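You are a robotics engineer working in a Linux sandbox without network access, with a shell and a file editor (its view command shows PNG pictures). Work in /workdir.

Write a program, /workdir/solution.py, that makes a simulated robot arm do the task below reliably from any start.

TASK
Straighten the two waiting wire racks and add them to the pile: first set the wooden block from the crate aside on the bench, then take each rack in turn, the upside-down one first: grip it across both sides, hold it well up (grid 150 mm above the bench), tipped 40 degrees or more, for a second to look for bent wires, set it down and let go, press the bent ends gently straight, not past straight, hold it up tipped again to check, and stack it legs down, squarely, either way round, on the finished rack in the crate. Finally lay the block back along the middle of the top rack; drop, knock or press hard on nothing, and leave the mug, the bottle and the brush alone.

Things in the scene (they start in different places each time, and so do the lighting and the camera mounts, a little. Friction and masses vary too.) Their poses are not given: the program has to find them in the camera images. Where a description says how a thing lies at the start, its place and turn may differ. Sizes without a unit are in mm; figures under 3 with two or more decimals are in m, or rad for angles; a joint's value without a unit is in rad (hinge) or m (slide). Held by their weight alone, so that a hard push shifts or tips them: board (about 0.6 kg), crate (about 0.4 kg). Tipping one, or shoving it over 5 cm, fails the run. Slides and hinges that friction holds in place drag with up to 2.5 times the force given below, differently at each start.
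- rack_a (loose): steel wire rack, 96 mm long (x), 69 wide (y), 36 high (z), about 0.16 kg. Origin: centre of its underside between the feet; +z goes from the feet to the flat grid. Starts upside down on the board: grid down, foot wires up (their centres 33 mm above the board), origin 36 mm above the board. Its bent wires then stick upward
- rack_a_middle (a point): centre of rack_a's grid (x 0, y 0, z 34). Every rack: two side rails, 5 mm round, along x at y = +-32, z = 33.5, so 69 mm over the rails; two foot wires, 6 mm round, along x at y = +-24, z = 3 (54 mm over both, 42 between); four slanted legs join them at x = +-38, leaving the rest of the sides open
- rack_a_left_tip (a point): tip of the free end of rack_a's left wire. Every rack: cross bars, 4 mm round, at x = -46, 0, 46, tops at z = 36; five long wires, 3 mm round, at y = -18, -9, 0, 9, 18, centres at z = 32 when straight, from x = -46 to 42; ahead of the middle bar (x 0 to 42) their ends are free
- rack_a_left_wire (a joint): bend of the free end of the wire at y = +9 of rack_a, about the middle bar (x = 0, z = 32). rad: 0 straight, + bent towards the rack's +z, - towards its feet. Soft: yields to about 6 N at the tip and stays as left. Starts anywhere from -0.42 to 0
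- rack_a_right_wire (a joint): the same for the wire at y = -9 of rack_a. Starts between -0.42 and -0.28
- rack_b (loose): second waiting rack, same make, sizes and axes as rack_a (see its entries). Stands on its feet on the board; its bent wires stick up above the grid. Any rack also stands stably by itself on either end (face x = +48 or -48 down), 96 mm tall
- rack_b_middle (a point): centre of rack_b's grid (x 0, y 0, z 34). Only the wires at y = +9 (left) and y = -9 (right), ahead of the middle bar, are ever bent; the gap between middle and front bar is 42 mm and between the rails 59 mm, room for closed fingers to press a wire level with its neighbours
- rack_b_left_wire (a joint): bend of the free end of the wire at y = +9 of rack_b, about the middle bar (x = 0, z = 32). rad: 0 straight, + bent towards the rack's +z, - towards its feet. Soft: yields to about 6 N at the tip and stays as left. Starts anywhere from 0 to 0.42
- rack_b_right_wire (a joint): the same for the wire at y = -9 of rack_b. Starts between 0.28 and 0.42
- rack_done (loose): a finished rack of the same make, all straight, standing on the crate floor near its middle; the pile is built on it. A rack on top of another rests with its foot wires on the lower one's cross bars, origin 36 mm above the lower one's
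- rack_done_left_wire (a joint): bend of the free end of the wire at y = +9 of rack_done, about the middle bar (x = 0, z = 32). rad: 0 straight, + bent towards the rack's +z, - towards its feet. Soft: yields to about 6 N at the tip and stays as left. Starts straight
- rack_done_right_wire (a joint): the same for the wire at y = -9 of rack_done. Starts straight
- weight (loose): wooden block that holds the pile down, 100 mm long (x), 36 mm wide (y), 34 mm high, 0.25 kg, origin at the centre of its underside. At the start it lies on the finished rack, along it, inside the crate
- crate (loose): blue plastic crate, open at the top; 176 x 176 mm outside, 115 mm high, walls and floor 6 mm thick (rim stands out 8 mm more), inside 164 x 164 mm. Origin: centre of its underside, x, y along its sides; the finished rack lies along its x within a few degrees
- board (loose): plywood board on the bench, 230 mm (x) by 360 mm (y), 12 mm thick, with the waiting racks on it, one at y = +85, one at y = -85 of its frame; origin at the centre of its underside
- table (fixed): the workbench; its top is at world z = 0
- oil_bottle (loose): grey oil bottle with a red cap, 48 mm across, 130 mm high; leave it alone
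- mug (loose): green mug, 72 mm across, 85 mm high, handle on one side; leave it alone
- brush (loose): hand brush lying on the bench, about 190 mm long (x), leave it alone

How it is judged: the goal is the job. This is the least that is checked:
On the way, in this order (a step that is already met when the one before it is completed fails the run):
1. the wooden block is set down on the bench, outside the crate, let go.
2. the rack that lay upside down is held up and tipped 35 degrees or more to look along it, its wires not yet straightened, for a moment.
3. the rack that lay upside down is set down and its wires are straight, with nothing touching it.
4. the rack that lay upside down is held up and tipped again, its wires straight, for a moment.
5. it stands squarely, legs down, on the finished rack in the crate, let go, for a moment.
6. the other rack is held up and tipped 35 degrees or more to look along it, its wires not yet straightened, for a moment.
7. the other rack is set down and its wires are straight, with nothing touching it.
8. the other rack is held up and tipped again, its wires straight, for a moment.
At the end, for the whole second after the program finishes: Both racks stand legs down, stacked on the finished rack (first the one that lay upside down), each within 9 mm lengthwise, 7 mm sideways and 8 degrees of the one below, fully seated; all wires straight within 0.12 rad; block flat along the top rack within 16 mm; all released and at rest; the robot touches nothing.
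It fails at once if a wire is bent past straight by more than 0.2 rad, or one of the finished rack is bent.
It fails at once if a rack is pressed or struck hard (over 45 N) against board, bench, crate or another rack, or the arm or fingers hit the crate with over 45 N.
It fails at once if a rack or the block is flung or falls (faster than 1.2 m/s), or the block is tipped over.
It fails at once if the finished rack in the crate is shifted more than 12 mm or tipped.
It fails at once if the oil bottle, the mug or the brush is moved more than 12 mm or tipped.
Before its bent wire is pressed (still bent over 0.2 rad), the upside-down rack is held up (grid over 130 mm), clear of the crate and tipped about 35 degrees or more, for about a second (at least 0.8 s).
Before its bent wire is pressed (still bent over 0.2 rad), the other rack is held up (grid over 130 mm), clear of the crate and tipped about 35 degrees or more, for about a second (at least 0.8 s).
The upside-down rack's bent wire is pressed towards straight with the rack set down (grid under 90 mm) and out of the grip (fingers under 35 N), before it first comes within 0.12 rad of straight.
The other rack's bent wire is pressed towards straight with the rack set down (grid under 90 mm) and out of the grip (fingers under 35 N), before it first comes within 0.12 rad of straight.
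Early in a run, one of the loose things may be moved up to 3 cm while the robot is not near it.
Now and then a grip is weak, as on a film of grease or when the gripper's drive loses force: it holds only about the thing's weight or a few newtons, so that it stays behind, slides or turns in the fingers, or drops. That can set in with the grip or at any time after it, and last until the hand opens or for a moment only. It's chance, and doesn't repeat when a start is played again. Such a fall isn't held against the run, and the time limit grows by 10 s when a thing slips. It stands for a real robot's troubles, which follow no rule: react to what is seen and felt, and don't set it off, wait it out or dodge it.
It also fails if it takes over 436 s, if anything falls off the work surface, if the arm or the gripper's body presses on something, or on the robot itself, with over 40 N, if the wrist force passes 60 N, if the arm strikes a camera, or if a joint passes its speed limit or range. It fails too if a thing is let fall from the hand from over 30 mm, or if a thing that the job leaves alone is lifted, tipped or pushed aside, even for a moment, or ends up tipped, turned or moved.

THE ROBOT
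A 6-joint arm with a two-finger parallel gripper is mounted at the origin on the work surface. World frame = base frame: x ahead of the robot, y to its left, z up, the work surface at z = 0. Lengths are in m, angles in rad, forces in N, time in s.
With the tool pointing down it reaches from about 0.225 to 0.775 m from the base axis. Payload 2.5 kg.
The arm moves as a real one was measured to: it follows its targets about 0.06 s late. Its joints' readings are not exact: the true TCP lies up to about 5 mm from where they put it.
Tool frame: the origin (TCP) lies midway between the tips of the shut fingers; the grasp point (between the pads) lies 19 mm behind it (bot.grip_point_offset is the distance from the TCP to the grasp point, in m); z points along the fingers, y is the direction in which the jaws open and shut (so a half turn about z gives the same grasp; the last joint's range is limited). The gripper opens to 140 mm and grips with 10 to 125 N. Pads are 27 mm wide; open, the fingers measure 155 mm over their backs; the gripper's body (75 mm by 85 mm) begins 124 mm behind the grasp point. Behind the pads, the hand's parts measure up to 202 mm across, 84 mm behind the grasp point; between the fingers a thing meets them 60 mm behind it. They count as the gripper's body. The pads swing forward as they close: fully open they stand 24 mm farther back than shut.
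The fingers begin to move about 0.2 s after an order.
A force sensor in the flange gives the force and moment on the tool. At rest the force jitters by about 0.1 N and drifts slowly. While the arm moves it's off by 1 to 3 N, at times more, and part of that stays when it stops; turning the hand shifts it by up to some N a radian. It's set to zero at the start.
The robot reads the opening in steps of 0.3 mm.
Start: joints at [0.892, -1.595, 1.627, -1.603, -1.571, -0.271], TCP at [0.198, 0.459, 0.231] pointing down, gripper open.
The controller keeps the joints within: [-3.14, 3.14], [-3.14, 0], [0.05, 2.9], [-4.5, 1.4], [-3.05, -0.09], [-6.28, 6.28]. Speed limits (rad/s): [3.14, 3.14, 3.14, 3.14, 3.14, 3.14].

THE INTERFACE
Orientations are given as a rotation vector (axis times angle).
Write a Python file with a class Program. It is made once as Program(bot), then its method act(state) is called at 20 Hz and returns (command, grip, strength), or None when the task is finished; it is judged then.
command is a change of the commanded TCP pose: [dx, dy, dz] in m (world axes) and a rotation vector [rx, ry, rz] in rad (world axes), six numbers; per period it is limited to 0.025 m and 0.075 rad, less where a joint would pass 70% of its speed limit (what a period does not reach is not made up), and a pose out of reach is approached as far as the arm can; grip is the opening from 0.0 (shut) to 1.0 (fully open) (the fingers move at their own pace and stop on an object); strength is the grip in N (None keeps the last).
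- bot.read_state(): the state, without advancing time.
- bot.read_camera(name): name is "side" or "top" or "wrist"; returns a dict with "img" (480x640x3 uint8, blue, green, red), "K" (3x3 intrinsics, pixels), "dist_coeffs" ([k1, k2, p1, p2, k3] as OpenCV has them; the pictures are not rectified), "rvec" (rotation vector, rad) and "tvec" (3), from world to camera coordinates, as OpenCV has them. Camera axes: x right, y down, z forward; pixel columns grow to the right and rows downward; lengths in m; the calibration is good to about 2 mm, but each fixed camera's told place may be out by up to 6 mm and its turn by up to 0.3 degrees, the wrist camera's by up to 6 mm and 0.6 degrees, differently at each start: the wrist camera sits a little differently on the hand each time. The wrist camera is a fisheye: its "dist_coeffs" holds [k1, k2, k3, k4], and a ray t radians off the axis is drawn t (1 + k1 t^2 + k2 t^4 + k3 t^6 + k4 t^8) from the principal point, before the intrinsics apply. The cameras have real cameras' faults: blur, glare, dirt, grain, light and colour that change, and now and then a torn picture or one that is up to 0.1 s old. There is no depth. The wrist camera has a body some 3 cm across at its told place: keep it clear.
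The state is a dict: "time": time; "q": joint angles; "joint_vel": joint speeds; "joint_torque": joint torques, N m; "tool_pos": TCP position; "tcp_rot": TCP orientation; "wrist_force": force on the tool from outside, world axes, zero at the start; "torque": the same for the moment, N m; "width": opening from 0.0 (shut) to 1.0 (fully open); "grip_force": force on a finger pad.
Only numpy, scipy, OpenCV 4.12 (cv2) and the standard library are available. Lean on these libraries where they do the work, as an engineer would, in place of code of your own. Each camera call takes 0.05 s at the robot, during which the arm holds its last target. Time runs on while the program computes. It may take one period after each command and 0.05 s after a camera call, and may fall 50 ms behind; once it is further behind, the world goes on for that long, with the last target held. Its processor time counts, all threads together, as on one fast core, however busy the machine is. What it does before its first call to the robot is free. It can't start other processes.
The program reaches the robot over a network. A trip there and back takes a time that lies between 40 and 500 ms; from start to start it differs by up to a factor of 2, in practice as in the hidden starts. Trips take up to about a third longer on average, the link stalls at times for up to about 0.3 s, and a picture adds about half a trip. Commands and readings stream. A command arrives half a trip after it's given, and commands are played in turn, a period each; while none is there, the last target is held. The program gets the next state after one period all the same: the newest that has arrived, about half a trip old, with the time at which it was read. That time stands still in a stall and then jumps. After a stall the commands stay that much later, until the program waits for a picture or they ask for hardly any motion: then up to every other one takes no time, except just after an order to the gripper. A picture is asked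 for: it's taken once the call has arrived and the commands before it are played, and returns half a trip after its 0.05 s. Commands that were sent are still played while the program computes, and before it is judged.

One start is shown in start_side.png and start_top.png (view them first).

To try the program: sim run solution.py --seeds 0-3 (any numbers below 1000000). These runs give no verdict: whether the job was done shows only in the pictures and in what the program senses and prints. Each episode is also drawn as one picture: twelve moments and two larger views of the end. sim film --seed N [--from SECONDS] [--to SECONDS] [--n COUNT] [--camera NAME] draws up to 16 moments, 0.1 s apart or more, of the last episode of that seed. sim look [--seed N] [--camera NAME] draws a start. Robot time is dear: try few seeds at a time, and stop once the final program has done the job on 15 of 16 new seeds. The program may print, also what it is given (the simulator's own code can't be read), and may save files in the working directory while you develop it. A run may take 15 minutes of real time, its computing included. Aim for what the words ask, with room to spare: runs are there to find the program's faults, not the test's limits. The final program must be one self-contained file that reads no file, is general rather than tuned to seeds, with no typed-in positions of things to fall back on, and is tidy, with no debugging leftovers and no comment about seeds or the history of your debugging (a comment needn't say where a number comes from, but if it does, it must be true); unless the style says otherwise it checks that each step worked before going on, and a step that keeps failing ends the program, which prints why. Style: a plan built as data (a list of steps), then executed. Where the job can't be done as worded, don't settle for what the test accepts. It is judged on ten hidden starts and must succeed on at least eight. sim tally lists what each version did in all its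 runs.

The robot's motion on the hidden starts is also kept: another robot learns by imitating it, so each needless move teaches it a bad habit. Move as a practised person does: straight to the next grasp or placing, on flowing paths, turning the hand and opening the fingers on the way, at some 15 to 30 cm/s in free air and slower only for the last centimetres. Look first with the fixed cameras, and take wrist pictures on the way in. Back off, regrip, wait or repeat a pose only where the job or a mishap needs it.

```bash
cd /workdir; ls -la; sim --help; nproc; python3 -c "import sys,scipy,numpy,cv2;print(sys.version,scipy.__version__,numpy.__version__,cv2.__version__)"
```

View /workdir/start_side.png

View /workdir/start_top.png

```text
total 652
drwxr-xr-x  3 agent agent   4096 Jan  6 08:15 .
drwxr-xr-x 23 root  root    4096 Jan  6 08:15 ..
drwxr-xr-x  2 agent agent   4096 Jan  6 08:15 pics
-rw-r--r--  1 agent agent 336365 Jan  1  1970 start_side.png
-rw-r--r--  1 agent agent 314073 Jan  1  1970 start_top.png
usage: sim [-h] {run,look,film,tally} ...

positional arguments:
  {run,look,film,tally}

options:
  -h, --help            show this help message and exit
4
3.13.15 (main, Aug  5 2026, 12:25:43) [GCC 15.3.0] 1.16.1 2.3.5 4.12.0
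```

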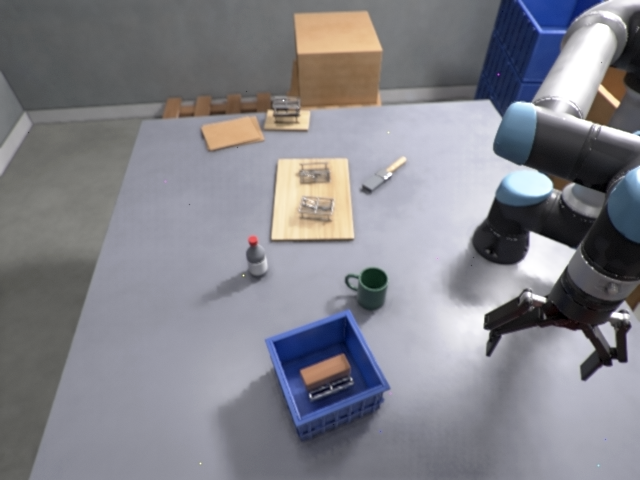

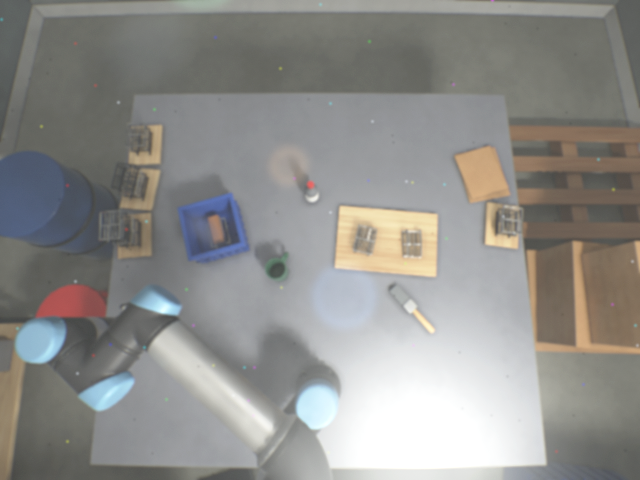

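```bash
cd /workdir; for c in run look film tally; do sim $c --help; done; ls pics; sim tally
```

```bash
cd /workdir; for s in 1 2 3 4 5 6; do sim look --seed $s; done; sim look --seed 1 --camera wrist; ls -la pics
```

```text
usage: sim run [-h] [--seeds SEEDS] [--film] program

positional arguments:
  program

options:
  -h, --help     show this help message and exit
  --seeds SEEDS
  --film
usage: sim look [-h] [--seed SEED] [--camera CAMERA]

options:
  -h, --help       show this help message and exit
  --seed SEED
  --camera CAMERA
usage: sim film [-h] [--seed SEED] [--from START] [--to STOP] [--n N]
                [--camera CAMERA]

options:
  -h, --help       show this help message and exit
  --seed SEED
  --from START
  --to STOP
  --n N
  --camera CAMERA
usage: sim tally [-h] [program]

positional arguments:
  program

options:
  -h, --help  show this help message and exit
no runs yet
```

```text
picture: /workdir/pics/look_1.png
picture: /workdir/pics/look_2.png
picture: /workdir/pics/look_3.png
picture: /workdir/pics/look_4.png
picture: /workdir/pics/look_5.png
picture: /workdir/pics/look_6.png
picture: /workdir/pics/look_7.png
total 2528
drwxr-xr-x 2 agent agent   4096 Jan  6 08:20 .
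drwxr-xr-x 3 agent agent   4096 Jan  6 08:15 ..
-rw-r--r-- 1 agent agent 331568 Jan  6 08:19 look_1.png
-rw-r--r-- 1 agent agent 322484 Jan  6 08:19 look_2.png
-rw-r--r-- 1 agent agent 348532 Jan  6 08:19 look_3.png
-rw-r--r-- 1 agent agent 474194 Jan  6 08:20 look_4.png
-rw-r--r-- 1 agent agent 364323 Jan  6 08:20 look_5.png
-rw-r--r-- 1 agent agent 343932 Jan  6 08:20 look_6.png
-rw-r--r-- 1 agent agent 388041 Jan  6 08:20 look_7.png
```

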